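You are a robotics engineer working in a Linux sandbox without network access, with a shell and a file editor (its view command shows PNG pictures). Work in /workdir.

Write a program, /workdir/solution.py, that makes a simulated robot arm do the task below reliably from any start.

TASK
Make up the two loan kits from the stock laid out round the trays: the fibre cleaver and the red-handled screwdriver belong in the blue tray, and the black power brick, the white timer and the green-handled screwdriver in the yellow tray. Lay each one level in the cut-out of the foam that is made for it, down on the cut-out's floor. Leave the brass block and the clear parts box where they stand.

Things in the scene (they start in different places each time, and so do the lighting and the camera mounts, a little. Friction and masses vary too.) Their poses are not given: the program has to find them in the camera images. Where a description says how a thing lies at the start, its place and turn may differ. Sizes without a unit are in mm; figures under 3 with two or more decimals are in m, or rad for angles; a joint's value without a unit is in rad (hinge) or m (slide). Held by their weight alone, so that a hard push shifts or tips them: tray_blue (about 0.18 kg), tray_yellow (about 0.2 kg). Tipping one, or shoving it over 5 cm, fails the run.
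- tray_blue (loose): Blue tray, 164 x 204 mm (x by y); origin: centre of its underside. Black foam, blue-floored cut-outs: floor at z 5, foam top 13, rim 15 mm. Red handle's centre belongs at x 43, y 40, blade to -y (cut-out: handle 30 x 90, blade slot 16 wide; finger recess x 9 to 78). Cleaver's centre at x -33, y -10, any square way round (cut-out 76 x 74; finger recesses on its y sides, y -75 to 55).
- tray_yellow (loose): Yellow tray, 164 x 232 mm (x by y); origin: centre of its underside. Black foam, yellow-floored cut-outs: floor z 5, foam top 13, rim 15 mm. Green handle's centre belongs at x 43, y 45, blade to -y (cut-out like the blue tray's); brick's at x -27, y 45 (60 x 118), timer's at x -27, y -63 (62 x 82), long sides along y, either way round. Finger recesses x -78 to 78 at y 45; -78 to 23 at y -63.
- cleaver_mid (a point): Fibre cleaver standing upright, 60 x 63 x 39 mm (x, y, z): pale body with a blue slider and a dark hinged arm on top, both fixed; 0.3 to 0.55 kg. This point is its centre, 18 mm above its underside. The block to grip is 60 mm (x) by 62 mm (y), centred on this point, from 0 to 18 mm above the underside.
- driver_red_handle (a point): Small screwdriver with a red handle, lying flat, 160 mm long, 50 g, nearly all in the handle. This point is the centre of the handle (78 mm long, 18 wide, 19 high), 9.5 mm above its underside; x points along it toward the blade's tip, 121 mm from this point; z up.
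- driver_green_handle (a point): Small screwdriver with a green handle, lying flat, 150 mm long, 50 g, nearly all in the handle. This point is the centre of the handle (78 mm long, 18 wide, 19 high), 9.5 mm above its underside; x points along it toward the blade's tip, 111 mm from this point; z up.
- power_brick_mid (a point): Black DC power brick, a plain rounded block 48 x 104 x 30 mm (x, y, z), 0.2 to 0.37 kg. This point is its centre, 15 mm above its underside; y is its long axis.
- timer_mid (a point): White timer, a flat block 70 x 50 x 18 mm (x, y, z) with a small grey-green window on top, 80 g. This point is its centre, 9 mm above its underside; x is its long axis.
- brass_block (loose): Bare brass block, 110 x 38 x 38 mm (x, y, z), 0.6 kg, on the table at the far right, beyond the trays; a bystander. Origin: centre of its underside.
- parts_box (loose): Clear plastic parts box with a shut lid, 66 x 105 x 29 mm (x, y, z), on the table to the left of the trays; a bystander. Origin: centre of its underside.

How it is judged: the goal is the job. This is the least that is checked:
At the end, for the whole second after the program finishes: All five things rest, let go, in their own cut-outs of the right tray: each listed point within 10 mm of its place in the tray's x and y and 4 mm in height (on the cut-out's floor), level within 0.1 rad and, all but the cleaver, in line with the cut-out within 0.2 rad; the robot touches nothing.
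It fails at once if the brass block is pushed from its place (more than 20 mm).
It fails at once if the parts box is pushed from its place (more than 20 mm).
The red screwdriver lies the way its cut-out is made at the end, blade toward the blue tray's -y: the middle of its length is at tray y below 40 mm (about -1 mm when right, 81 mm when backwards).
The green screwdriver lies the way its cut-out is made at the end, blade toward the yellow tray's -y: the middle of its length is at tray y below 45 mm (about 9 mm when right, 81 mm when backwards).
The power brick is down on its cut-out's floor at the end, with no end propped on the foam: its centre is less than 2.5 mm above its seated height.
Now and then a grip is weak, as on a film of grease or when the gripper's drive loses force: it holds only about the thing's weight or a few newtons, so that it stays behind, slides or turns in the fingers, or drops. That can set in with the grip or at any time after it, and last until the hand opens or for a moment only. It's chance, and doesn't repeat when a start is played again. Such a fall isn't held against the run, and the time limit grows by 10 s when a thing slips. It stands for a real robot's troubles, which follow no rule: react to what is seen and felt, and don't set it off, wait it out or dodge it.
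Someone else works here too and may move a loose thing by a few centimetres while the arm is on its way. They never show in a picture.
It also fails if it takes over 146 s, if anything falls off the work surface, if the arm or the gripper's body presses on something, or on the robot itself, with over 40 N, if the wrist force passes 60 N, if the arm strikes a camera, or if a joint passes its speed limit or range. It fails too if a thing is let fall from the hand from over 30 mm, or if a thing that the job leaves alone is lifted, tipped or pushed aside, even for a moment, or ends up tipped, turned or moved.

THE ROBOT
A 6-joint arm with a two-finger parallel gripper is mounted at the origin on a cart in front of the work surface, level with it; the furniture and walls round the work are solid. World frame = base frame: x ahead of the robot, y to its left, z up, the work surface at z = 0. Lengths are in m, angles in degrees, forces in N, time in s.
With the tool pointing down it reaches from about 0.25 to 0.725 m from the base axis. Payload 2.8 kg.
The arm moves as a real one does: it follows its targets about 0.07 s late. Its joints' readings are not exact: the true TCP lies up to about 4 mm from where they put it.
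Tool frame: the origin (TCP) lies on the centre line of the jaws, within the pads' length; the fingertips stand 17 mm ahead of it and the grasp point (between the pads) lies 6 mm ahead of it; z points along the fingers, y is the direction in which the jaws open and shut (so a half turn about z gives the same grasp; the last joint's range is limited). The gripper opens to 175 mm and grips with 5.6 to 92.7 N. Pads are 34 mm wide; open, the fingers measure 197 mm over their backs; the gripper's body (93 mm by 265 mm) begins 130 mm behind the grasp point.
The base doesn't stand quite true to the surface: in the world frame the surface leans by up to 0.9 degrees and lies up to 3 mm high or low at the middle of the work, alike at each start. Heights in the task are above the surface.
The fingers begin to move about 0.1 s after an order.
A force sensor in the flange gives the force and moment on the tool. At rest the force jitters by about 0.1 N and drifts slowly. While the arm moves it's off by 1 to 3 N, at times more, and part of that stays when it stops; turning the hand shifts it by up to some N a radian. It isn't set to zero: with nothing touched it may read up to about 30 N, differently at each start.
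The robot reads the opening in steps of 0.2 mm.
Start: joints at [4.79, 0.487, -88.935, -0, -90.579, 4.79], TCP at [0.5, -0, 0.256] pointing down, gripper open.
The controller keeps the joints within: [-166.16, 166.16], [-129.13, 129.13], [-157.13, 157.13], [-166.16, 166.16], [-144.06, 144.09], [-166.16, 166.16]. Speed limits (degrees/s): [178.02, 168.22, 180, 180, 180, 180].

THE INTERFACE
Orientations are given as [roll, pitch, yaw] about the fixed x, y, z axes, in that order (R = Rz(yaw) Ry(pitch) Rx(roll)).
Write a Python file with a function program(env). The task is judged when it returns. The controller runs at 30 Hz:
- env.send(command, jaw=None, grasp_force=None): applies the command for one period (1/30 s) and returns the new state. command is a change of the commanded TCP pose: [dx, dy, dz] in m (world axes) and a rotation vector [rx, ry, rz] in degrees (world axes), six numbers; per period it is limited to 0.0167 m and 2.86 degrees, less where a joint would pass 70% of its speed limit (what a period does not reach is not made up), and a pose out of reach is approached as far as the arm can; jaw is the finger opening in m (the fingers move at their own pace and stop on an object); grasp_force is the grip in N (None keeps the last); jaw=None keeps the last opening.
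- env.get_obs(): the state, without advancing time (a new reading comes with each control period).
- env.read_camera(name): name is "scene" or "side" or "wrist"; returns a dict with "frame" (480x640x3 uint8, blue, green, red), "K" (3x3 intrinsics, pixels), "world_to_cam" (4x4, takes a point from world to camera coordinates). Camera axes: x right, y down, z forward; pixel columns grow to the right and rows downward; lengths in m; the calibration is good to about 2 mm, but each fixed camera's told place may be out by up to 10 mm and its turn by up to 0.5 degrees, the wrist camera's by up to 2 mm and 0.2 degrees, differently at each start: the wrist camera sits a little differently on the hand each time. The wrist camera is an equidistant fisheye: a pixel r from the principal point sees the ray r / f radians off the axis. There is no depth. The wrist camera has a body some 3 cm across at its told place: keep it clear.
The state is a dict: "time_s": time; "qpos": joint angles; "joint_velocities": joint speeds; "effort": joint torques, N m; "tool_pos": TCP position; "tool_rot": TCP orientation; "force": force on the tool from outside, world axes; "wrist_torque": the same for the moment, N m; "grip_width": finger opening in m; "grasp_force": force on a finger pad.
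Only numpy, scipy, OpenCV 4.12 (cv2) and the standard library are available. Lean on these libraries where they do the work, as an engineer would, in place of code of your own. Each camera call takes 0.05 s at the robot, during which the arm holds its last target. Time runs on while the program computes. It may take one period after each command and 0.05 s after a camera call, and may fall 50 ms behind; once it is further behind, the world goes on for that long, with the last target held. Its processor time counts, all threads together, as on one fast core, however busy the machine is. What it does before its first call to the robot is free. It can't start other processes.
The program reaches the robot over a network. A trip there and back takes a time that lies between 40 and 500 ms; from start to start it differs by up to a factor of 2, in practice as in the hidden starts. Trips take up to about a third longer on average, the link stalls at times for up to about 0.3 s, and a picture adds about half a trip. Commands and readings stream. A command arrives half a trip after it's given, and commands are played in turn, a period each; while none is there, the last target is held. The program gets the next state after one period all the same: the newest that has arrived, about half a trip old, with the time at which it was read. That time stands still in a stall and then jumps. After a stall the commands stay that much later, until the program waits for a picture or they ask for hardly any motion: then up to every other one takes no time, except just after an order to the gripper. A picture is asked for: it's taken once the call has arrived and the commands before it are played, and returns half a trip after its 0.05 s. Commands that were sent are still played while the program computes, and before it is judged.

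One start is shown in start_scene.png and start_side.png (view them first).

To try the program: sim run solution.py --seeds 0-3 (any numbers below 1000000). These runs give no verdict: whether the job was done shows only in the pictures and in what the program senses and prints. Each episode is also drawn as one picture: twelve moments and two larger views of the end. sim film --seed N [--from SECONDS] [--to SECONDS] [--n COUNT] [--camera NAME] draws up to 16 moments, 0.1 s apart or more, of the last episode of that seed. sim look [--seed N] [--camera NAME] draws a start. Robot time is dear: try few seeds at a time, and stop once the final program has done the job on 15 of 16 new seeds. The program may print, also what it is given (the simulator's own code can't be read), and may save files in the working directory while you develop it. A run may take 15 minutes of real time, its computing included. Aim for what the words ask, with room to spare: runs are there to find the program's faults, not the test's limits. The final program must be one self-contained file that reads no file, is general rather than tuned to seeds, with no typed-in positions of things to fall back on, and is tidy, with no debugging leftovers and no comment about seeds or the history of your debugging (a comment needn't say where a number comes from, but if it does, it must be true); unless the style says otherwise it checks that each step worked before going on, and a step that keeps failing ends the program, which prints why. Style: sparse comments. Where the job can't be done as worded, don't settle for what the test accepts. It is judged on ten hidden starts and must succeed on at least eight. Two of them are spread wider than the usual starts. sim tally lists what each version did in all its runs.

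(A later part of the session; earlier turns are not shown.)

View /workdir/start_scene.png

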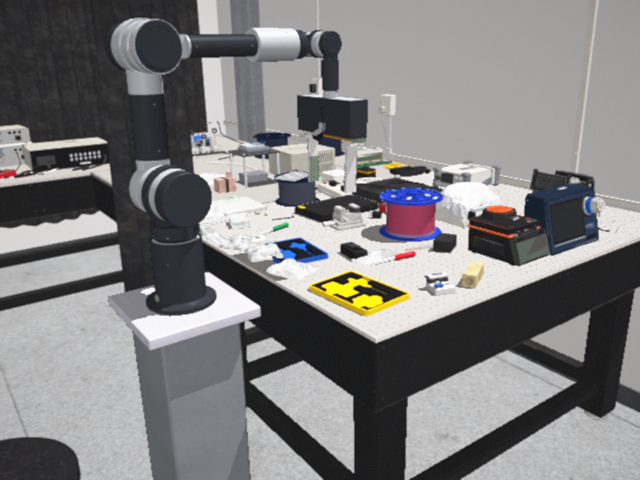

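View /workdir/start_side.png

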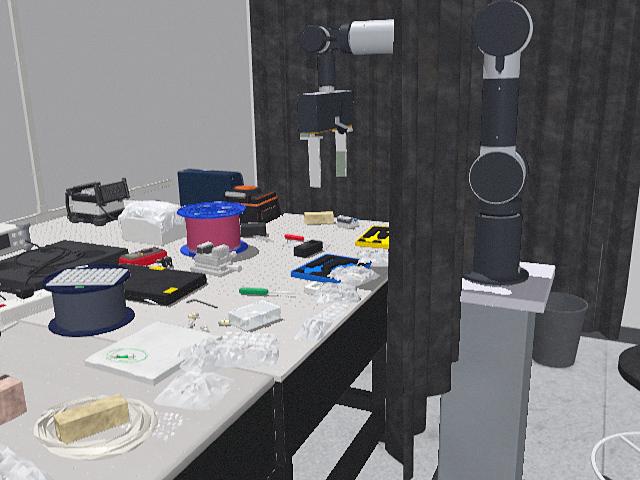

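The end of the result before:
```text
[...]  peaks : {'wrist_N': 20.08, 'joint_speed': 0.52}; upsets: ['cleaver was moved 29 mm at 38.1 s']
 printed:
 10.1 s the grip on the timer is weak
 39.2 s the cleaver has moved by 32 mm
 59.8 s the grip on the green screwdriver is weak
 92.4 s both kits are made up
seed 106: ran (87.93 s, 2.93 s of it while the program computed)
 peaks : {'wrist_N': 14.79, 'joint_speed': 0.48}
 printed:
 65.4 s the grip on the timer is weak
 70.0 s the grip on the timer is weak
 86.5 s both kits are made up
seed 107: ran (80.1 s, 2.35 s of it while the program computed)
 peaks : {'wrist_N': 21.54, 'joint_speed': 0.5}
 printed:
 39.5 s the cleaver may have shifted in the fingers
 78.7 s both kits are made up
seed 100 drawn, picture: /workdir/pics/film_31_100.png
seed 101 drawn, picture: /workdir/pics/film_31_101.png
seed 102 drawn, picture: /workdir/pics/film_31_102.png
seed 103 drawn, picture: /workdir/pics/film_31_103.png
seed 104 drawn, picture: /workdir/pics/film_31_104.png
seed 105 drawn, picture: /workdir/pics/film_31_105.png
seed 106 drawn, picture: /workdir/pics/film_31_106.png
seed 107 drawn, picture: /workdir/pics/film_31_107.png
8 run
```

```bash
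cd /workdir; cat > ends.py <<'E'
import cv2,sys,glob,numpy as np,vis
ims=[]
for s in range(int(sys.argv[1]),int(sys.argv[2])+1):
    f=sorted(glob.glob(f'pics/film_*_{s}.png'))[-1];im=cv2.imread(f);w=im[690:975,:600].copy();w=(255*(w/255.)**.7).astype(np.uint8)
    sc=cv2.resize(im[560:625,1000:1130],(570,285),interpolation=cv2.INTER_CUBIC)
    cv2.putText(w,str(s),(5,25),0,.8,(0,0,255),2);ims.append(np.hstack([w,(255*(sc[:,:400]/255.)**.7).astype(np.uint8)]))
cv2.imwrite('m.png',vis.tile(ims,2))
E
python ends.py 100 107; sim film --seed 100 --from 80 --to 86 --n 6 --camera wrist
```

View /workdir/m.png

```text
picture: /workdir/pics/part_0_100.png
```

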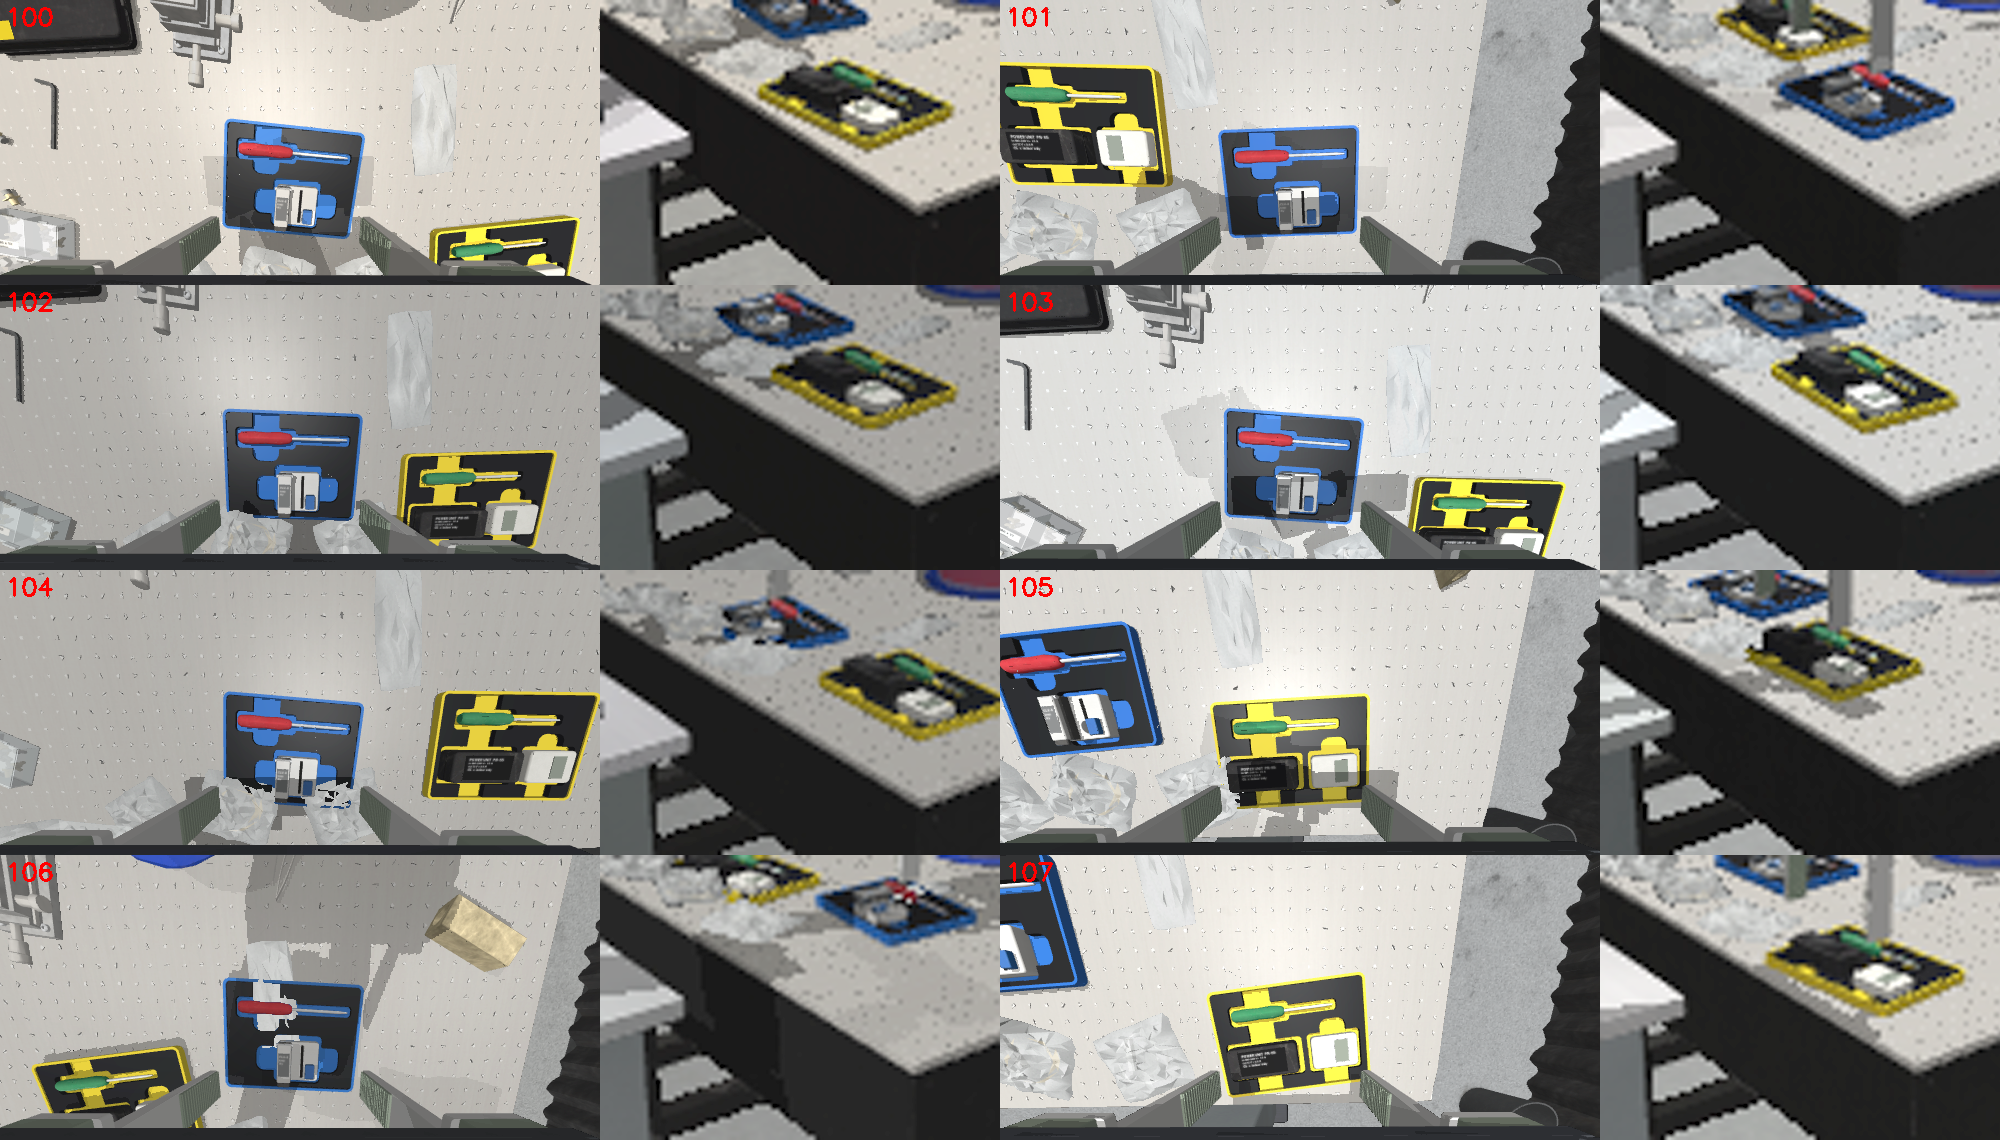

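```bash
cd /workdir; md5sum solution.py; sim run solution.py --seeds 108-115 2>&1 | tee v2.txt | grep -v "is in the" | sed -e 's/  */ /g' -e 's/(forces smoothed.*limit)//'; python ends.py 108 115
```

View /workdir/m.png

```text
0a2c1db9b38b8f2d598ab7cdd8fe169f  solution.py
seed 108: ran (81.57 s, 3.05 s of it while the program computed)
 peaks : {'wrist_N': 19.28, 'joint_speed': 0.58}; upsets: ['cleaver was moved 27 mm at 2.1 s']
 printed:
 80.2 s both kits are made up
seed 109: ran (86.45 s, 3.3 s of it while the program computed)
 peaks : {'wrist_N': 19.19, 'joint_speed': 0.48}
 printed:
 85.0 s both kits are made up
seed 110: ran (85.79 s, 2.22 s of it while the program computed)
 peaks : {'wrist_N': 16.14, 'joint_speed': 0.56}
 printed:
 36.4 s the grip on the timer is weak
 84.4 s both kits are made up
seed 111: ran (81.16 s, 2.42 s of it while the program computed)
 peaks : {'wrist_N': 22.33, 'joint_speed': 0.54}
 printed:
 79.8 s both kits are made up
seed 112: ran (84.04 s, 2.06 s of it while the program computed)
 peaks : {'wrist_N': 18.19, 'joint_speed': 0.59}
 printed:
 65.3 s the grip on the red screwdriver is weak
 82.6 s both kits are made up
seed 113: ran (85.19 s, 2.19 s of it while the program computed)
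 peaks : {'wrist_N': 19.41, 'joint_speed': 0.56}
 printed:
 25.5 s the grip on the green screwdriver is weak
 83.8 s both kits are made up
seed 114: ran (79.11 s, 2.97 s of it while the program computed)
 peaks : {'wrist_N': 18.04, 'joint_speed': 0.59}
 printed:
 77.5 s stopped: cannot line up on the yellow tray
seed 115: ran (77.91 s, 2.59 s of it while the program computed)
 peaks : {'wrist_N': 18.03, 'joint_speed': 0.5}
 printed:
 76.5 s both kits are made up
seed 108 drawn, picture: /workdir/pics/film_39_108.png
seed 109 drawn, picture: /workdir/pics/film_39_109.png
seed 110 drawn, picture: /workdir/pics/film_39_110.png
seed 111 drawn, picture: /workdir/pics/film_39_111.png
seed 112 drawn, picture: /workdir/pics/film_39_112.png
seed 113 drawn, picture: /workdir/pics/film_39_113.png
seed 114 drawn, picture: /workdir/pics/film_39_114.png
seed 115 drawn, picture: /workdir/pics/film_39_115.png
8 run
```

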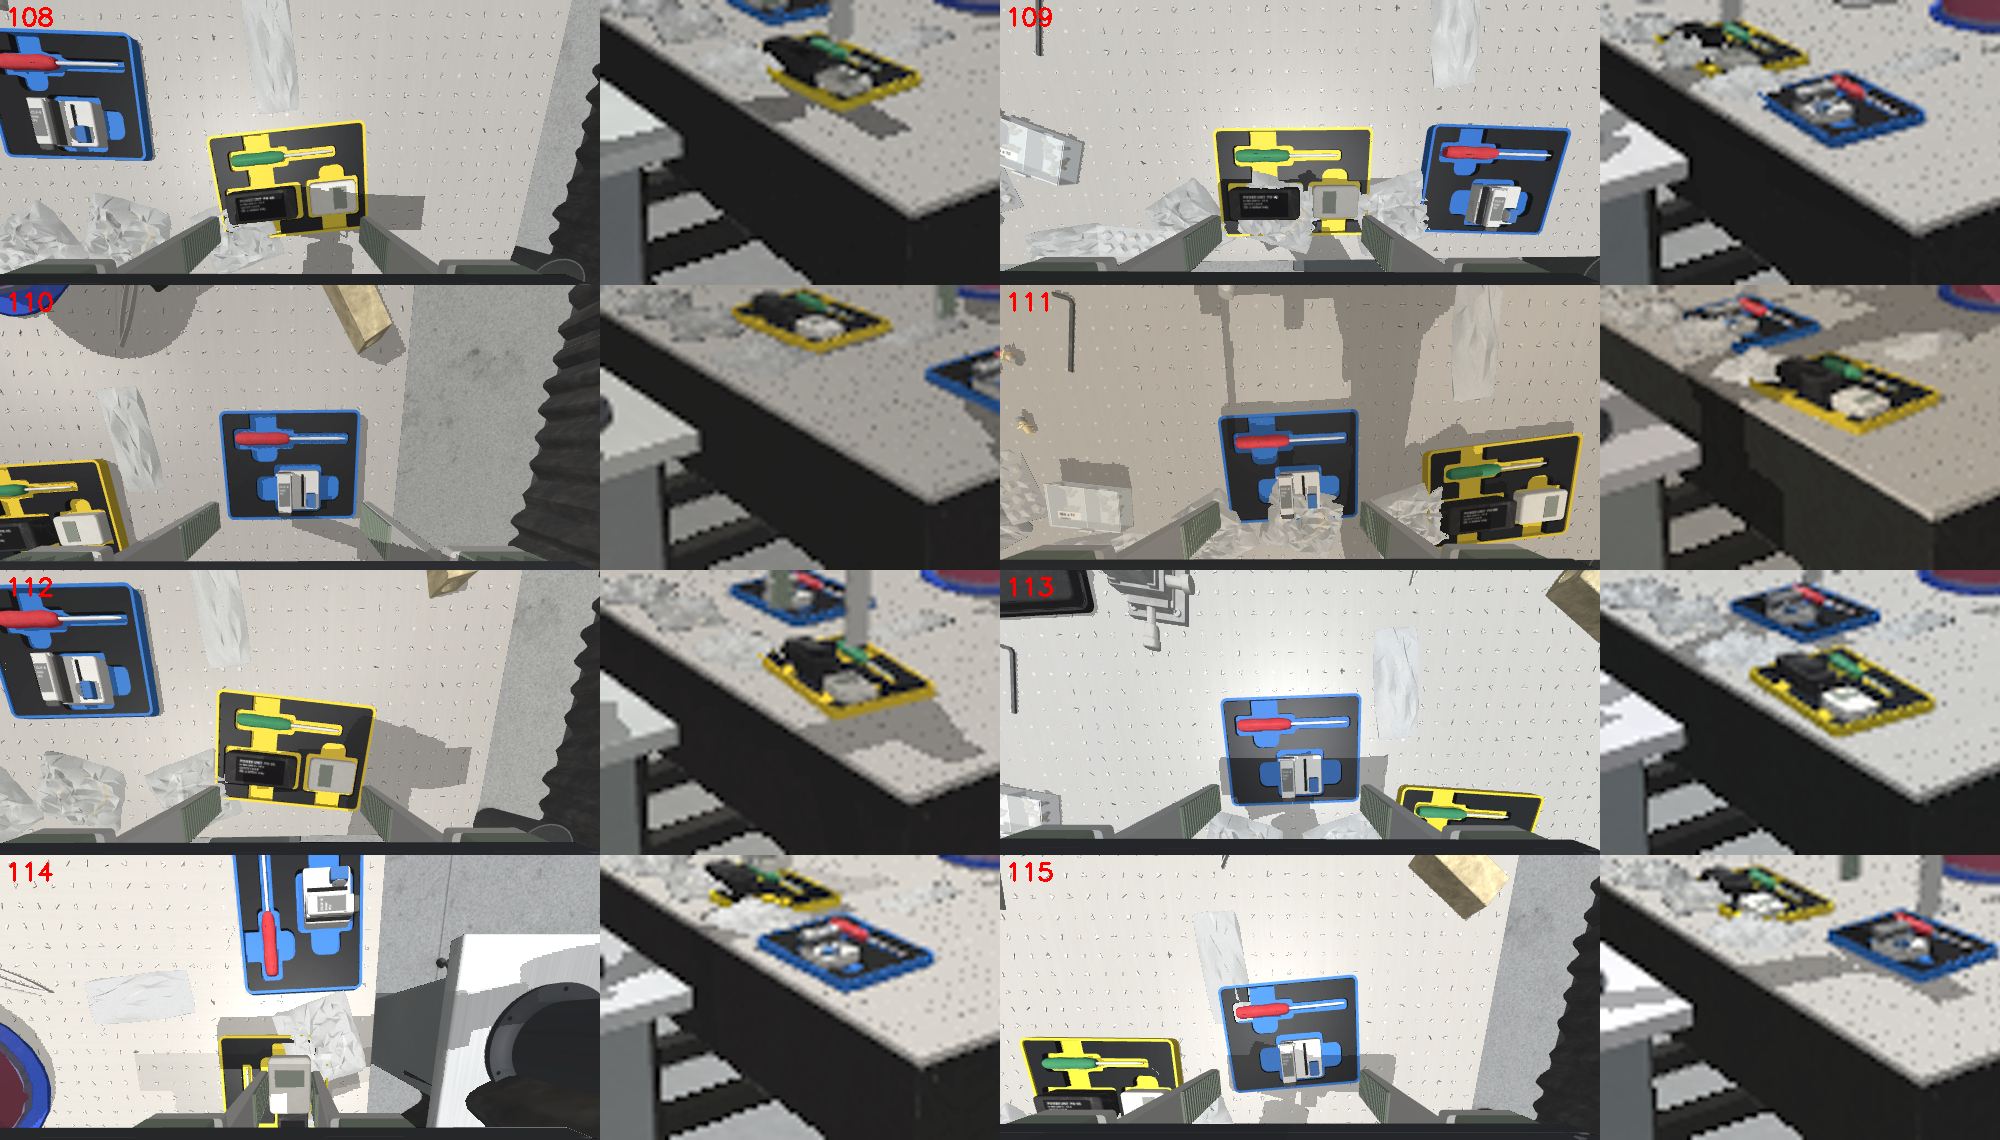

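```bash
cd /workdir; grep -A8 "seed 114: ran" v2.txt; f=$(sim film --seed 114 --from 70 --to 77.5 --n 12 --camera wrist | awk '{print $2}'); cp $f m2.png
python - <<'E'
import re,subprocess,cv2,vis
t=open('v1.txt').read()+open('v2.txt').read();ims=[]
for s in (100,103,106,107,110,113,115):
    e=float(re.search(rf'seed {s}: ran.*?([\d.]+) s  both kits',t,re.S).group(1))
    f=subprocess.run(f'sim film --seed {s} --from {e-2.4:.1f} --to {e-1.5:.1f} --n 4 --camera wrist',shell=True,capture_output=True,text=True).stdout.split()[-1]
    im=cv2.imread(f);im=cv2.resize(im,(960,int(im.shape[0]*960/im.shape[1])));im=(255*(im/255.)**.7).astype('uint8');cv2.putText(im,str(s),(5,50),0,.9,(0,0,255),2);ims.append(im)
print(ims[0].shape);cv2.imwrite('m.png',vis.tile(ims,2))
E
md5sum solution.py; sim tally | tail -8; grep -n -i -E "seed|debug|pickle|open\(" solution.py
```

View /workdir/m2.png

View /workdir/m.png

```text
seed 114: ran (79.11 s, 2.97 s of it while the program computed)
  peaks (forces smoothed over 0.04 s; joint_speed as a share of its limit): {'wrist_N': 18.04, 'joint_speed': 0.59}
  printed:
      20.5 s  the cleaver is in the blue tray
      33.5 s  the green screwdriver is in the yellow tray
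      50.0 s  the power brick is in the yellow tray
      64.3 s  the red screwdriver is in the blue tray
      77.5 s  stopped: cannot line up on the yellow tray
seed 115: ran (77.91 s, 2.59 s of it while the program computed)
(720, 960, 3)
0a2c1db9b38b8f2d598ab7cdd8fe169f  solution.py
version 8, i2.py: 1 runs, on seeds 9; peak wrist force 19 N, highest fall 23 mm, largest shift of a thing to be left alone 0 mm
version 9, i1.py: 1 runs, on seeds 8; peak wrist force 21 N, highest fall 27 mm, largest shift of a thing to be left alone 0 mm
version 10, i2.py: 1 runs, on seeds 12; peak wrist force 20 N, highest fall 31 mm, largest shift of a thing to be left alone 0 mm
version 11, i2.py: 1 runs, on seeds 12; peak wrist force 59 N, highest fall 33 mm, largest shift of a thing to be left alone 0 mm
version 12, dev.py: 3 runs, on seeds 26,36,39; peak wrist force 24 N, highest fall 0 mm, largest shift of a thing to be left alone 0 mm
version 13, i1.py: 1 runs, on seeds 12; peak wrist force 20 N, highest fall 12 mm, largest shift of a thing to be left alone 0 mm
version 14, i2.py: 1 runs, on seeds 21; peak wrist force 21 N, highest fall 31 mm, largest shift of a thing to be left alone 0 mm
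version 15, solution.py as it stands: 16 runs, on seeds 100-115; peak wrist force 22 N, highest fall 0 mm, largest shift of a thing to be left alone 0 mm
```

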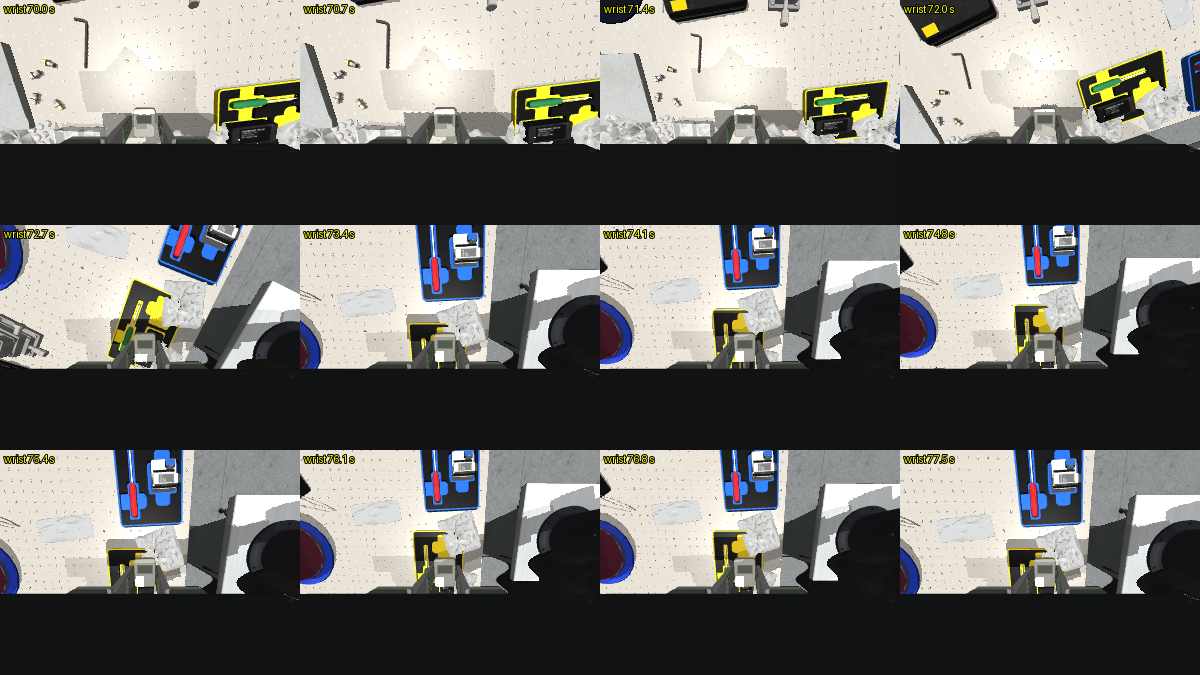

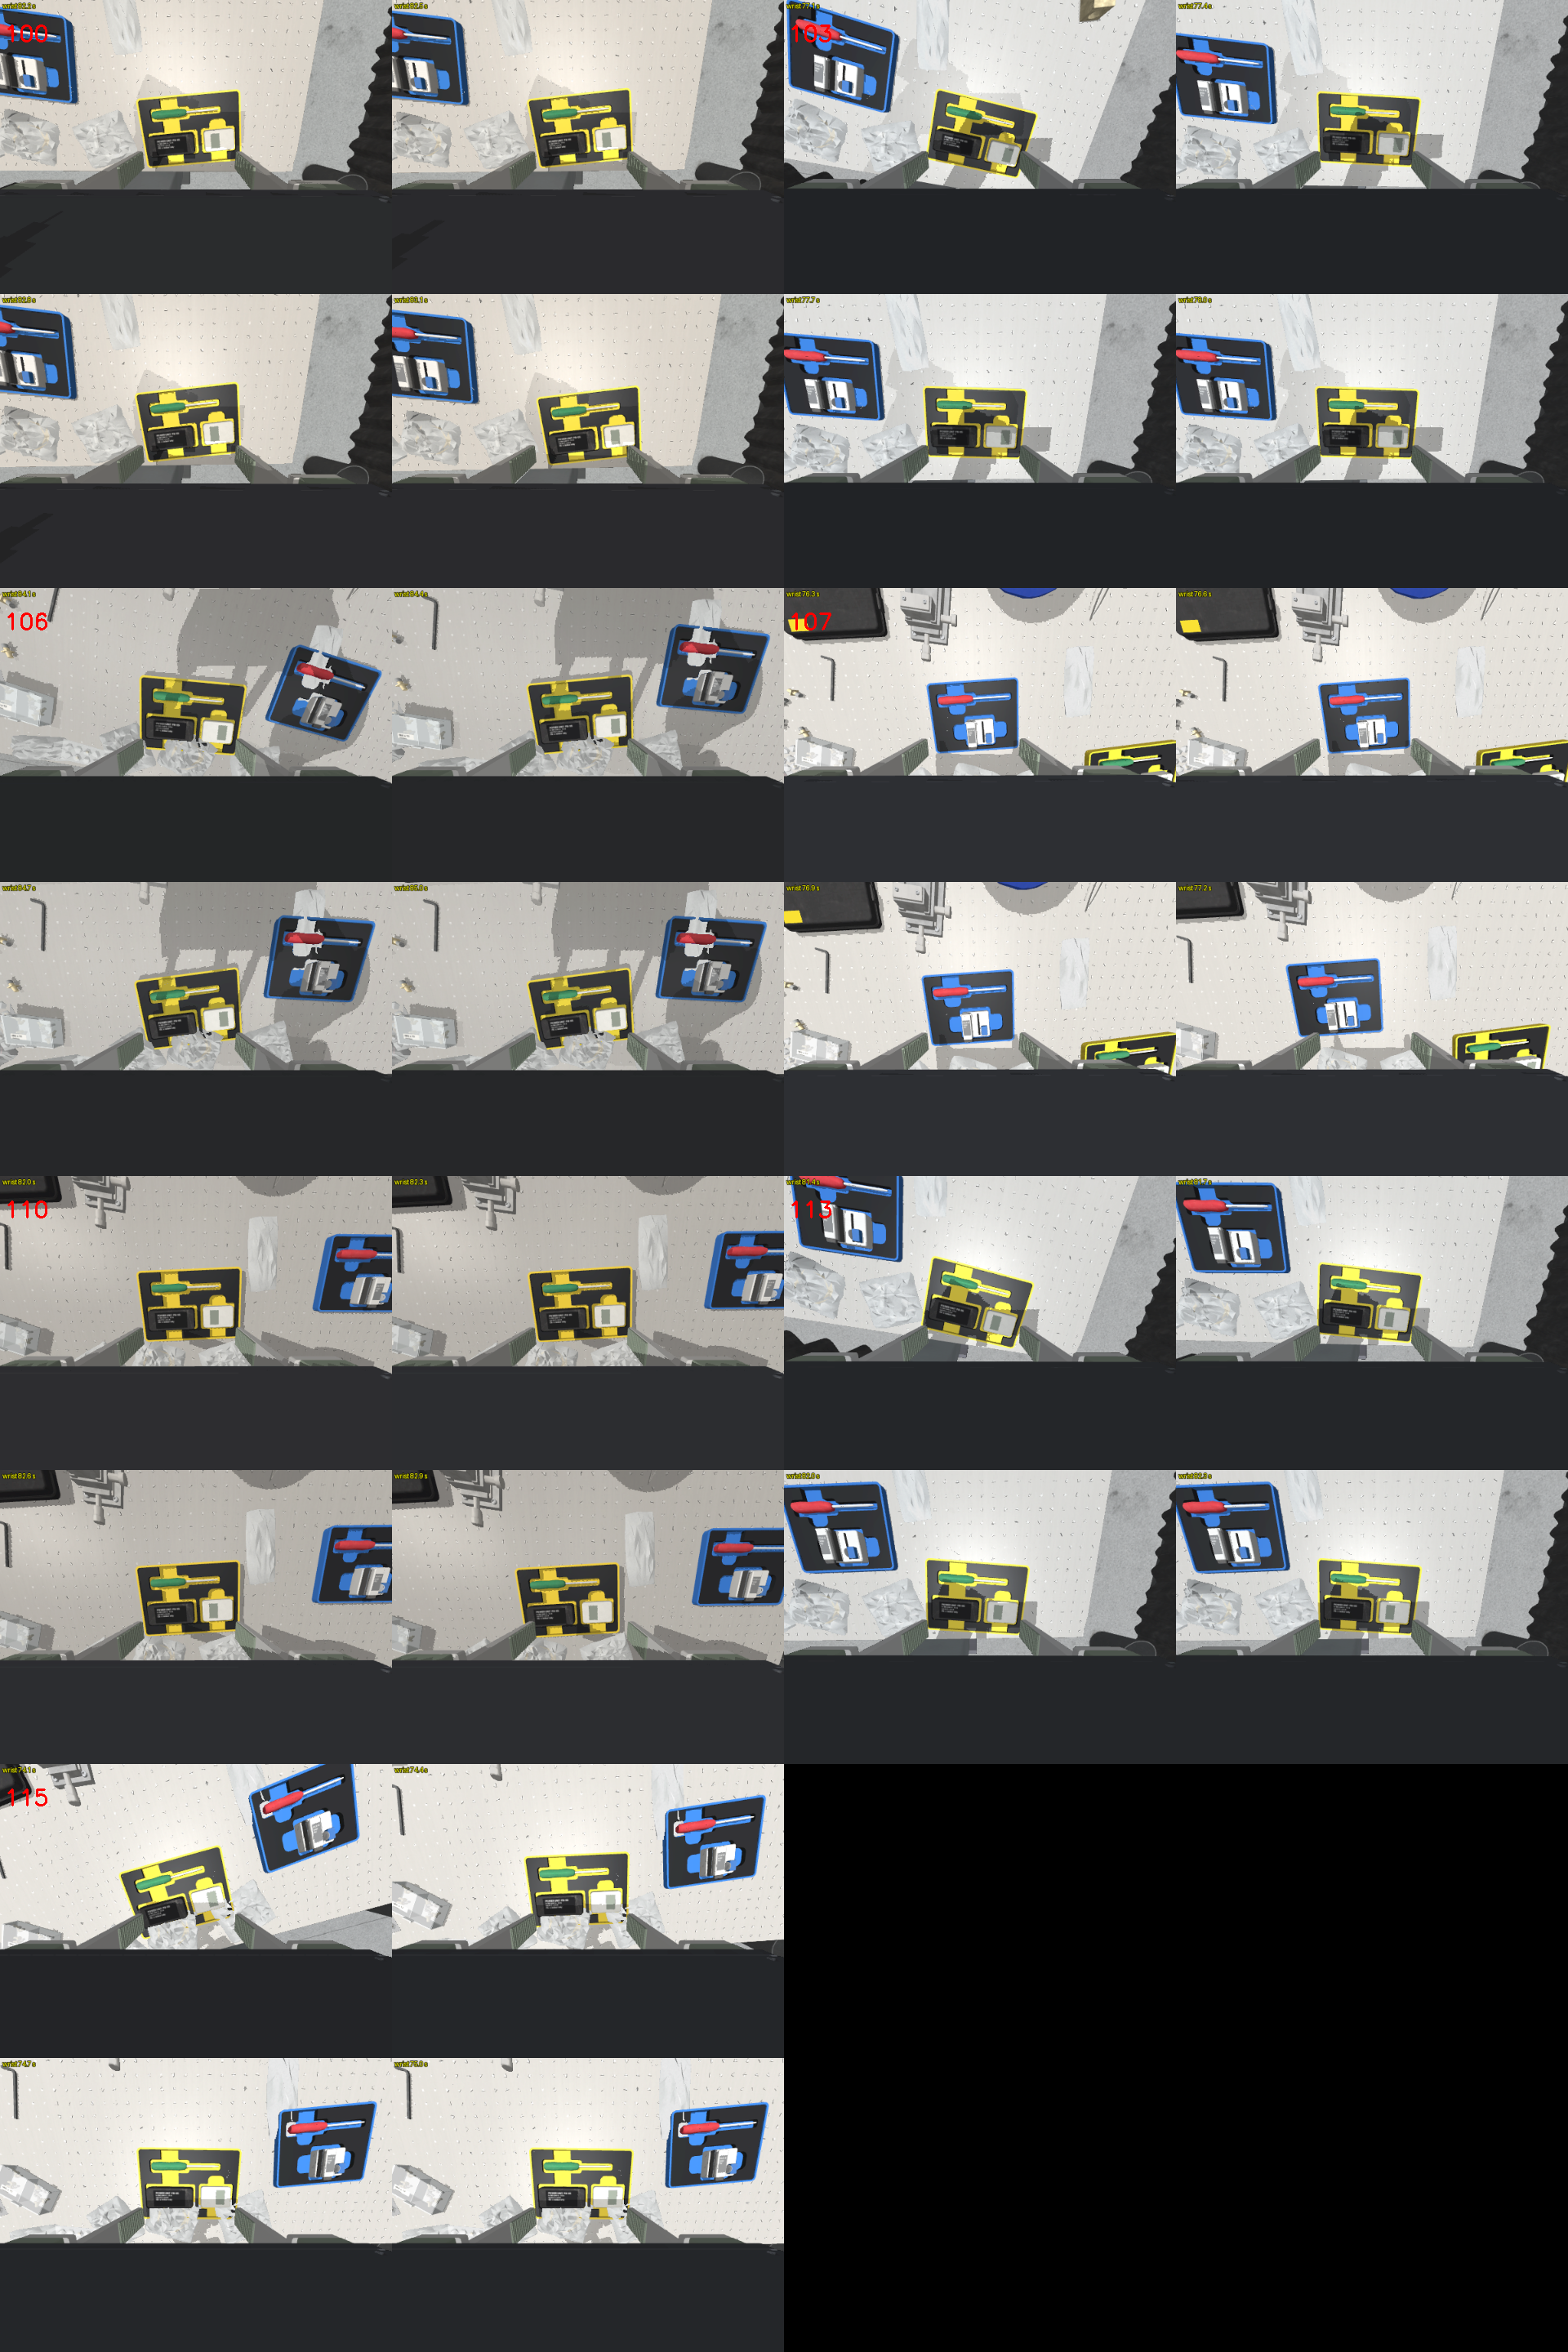

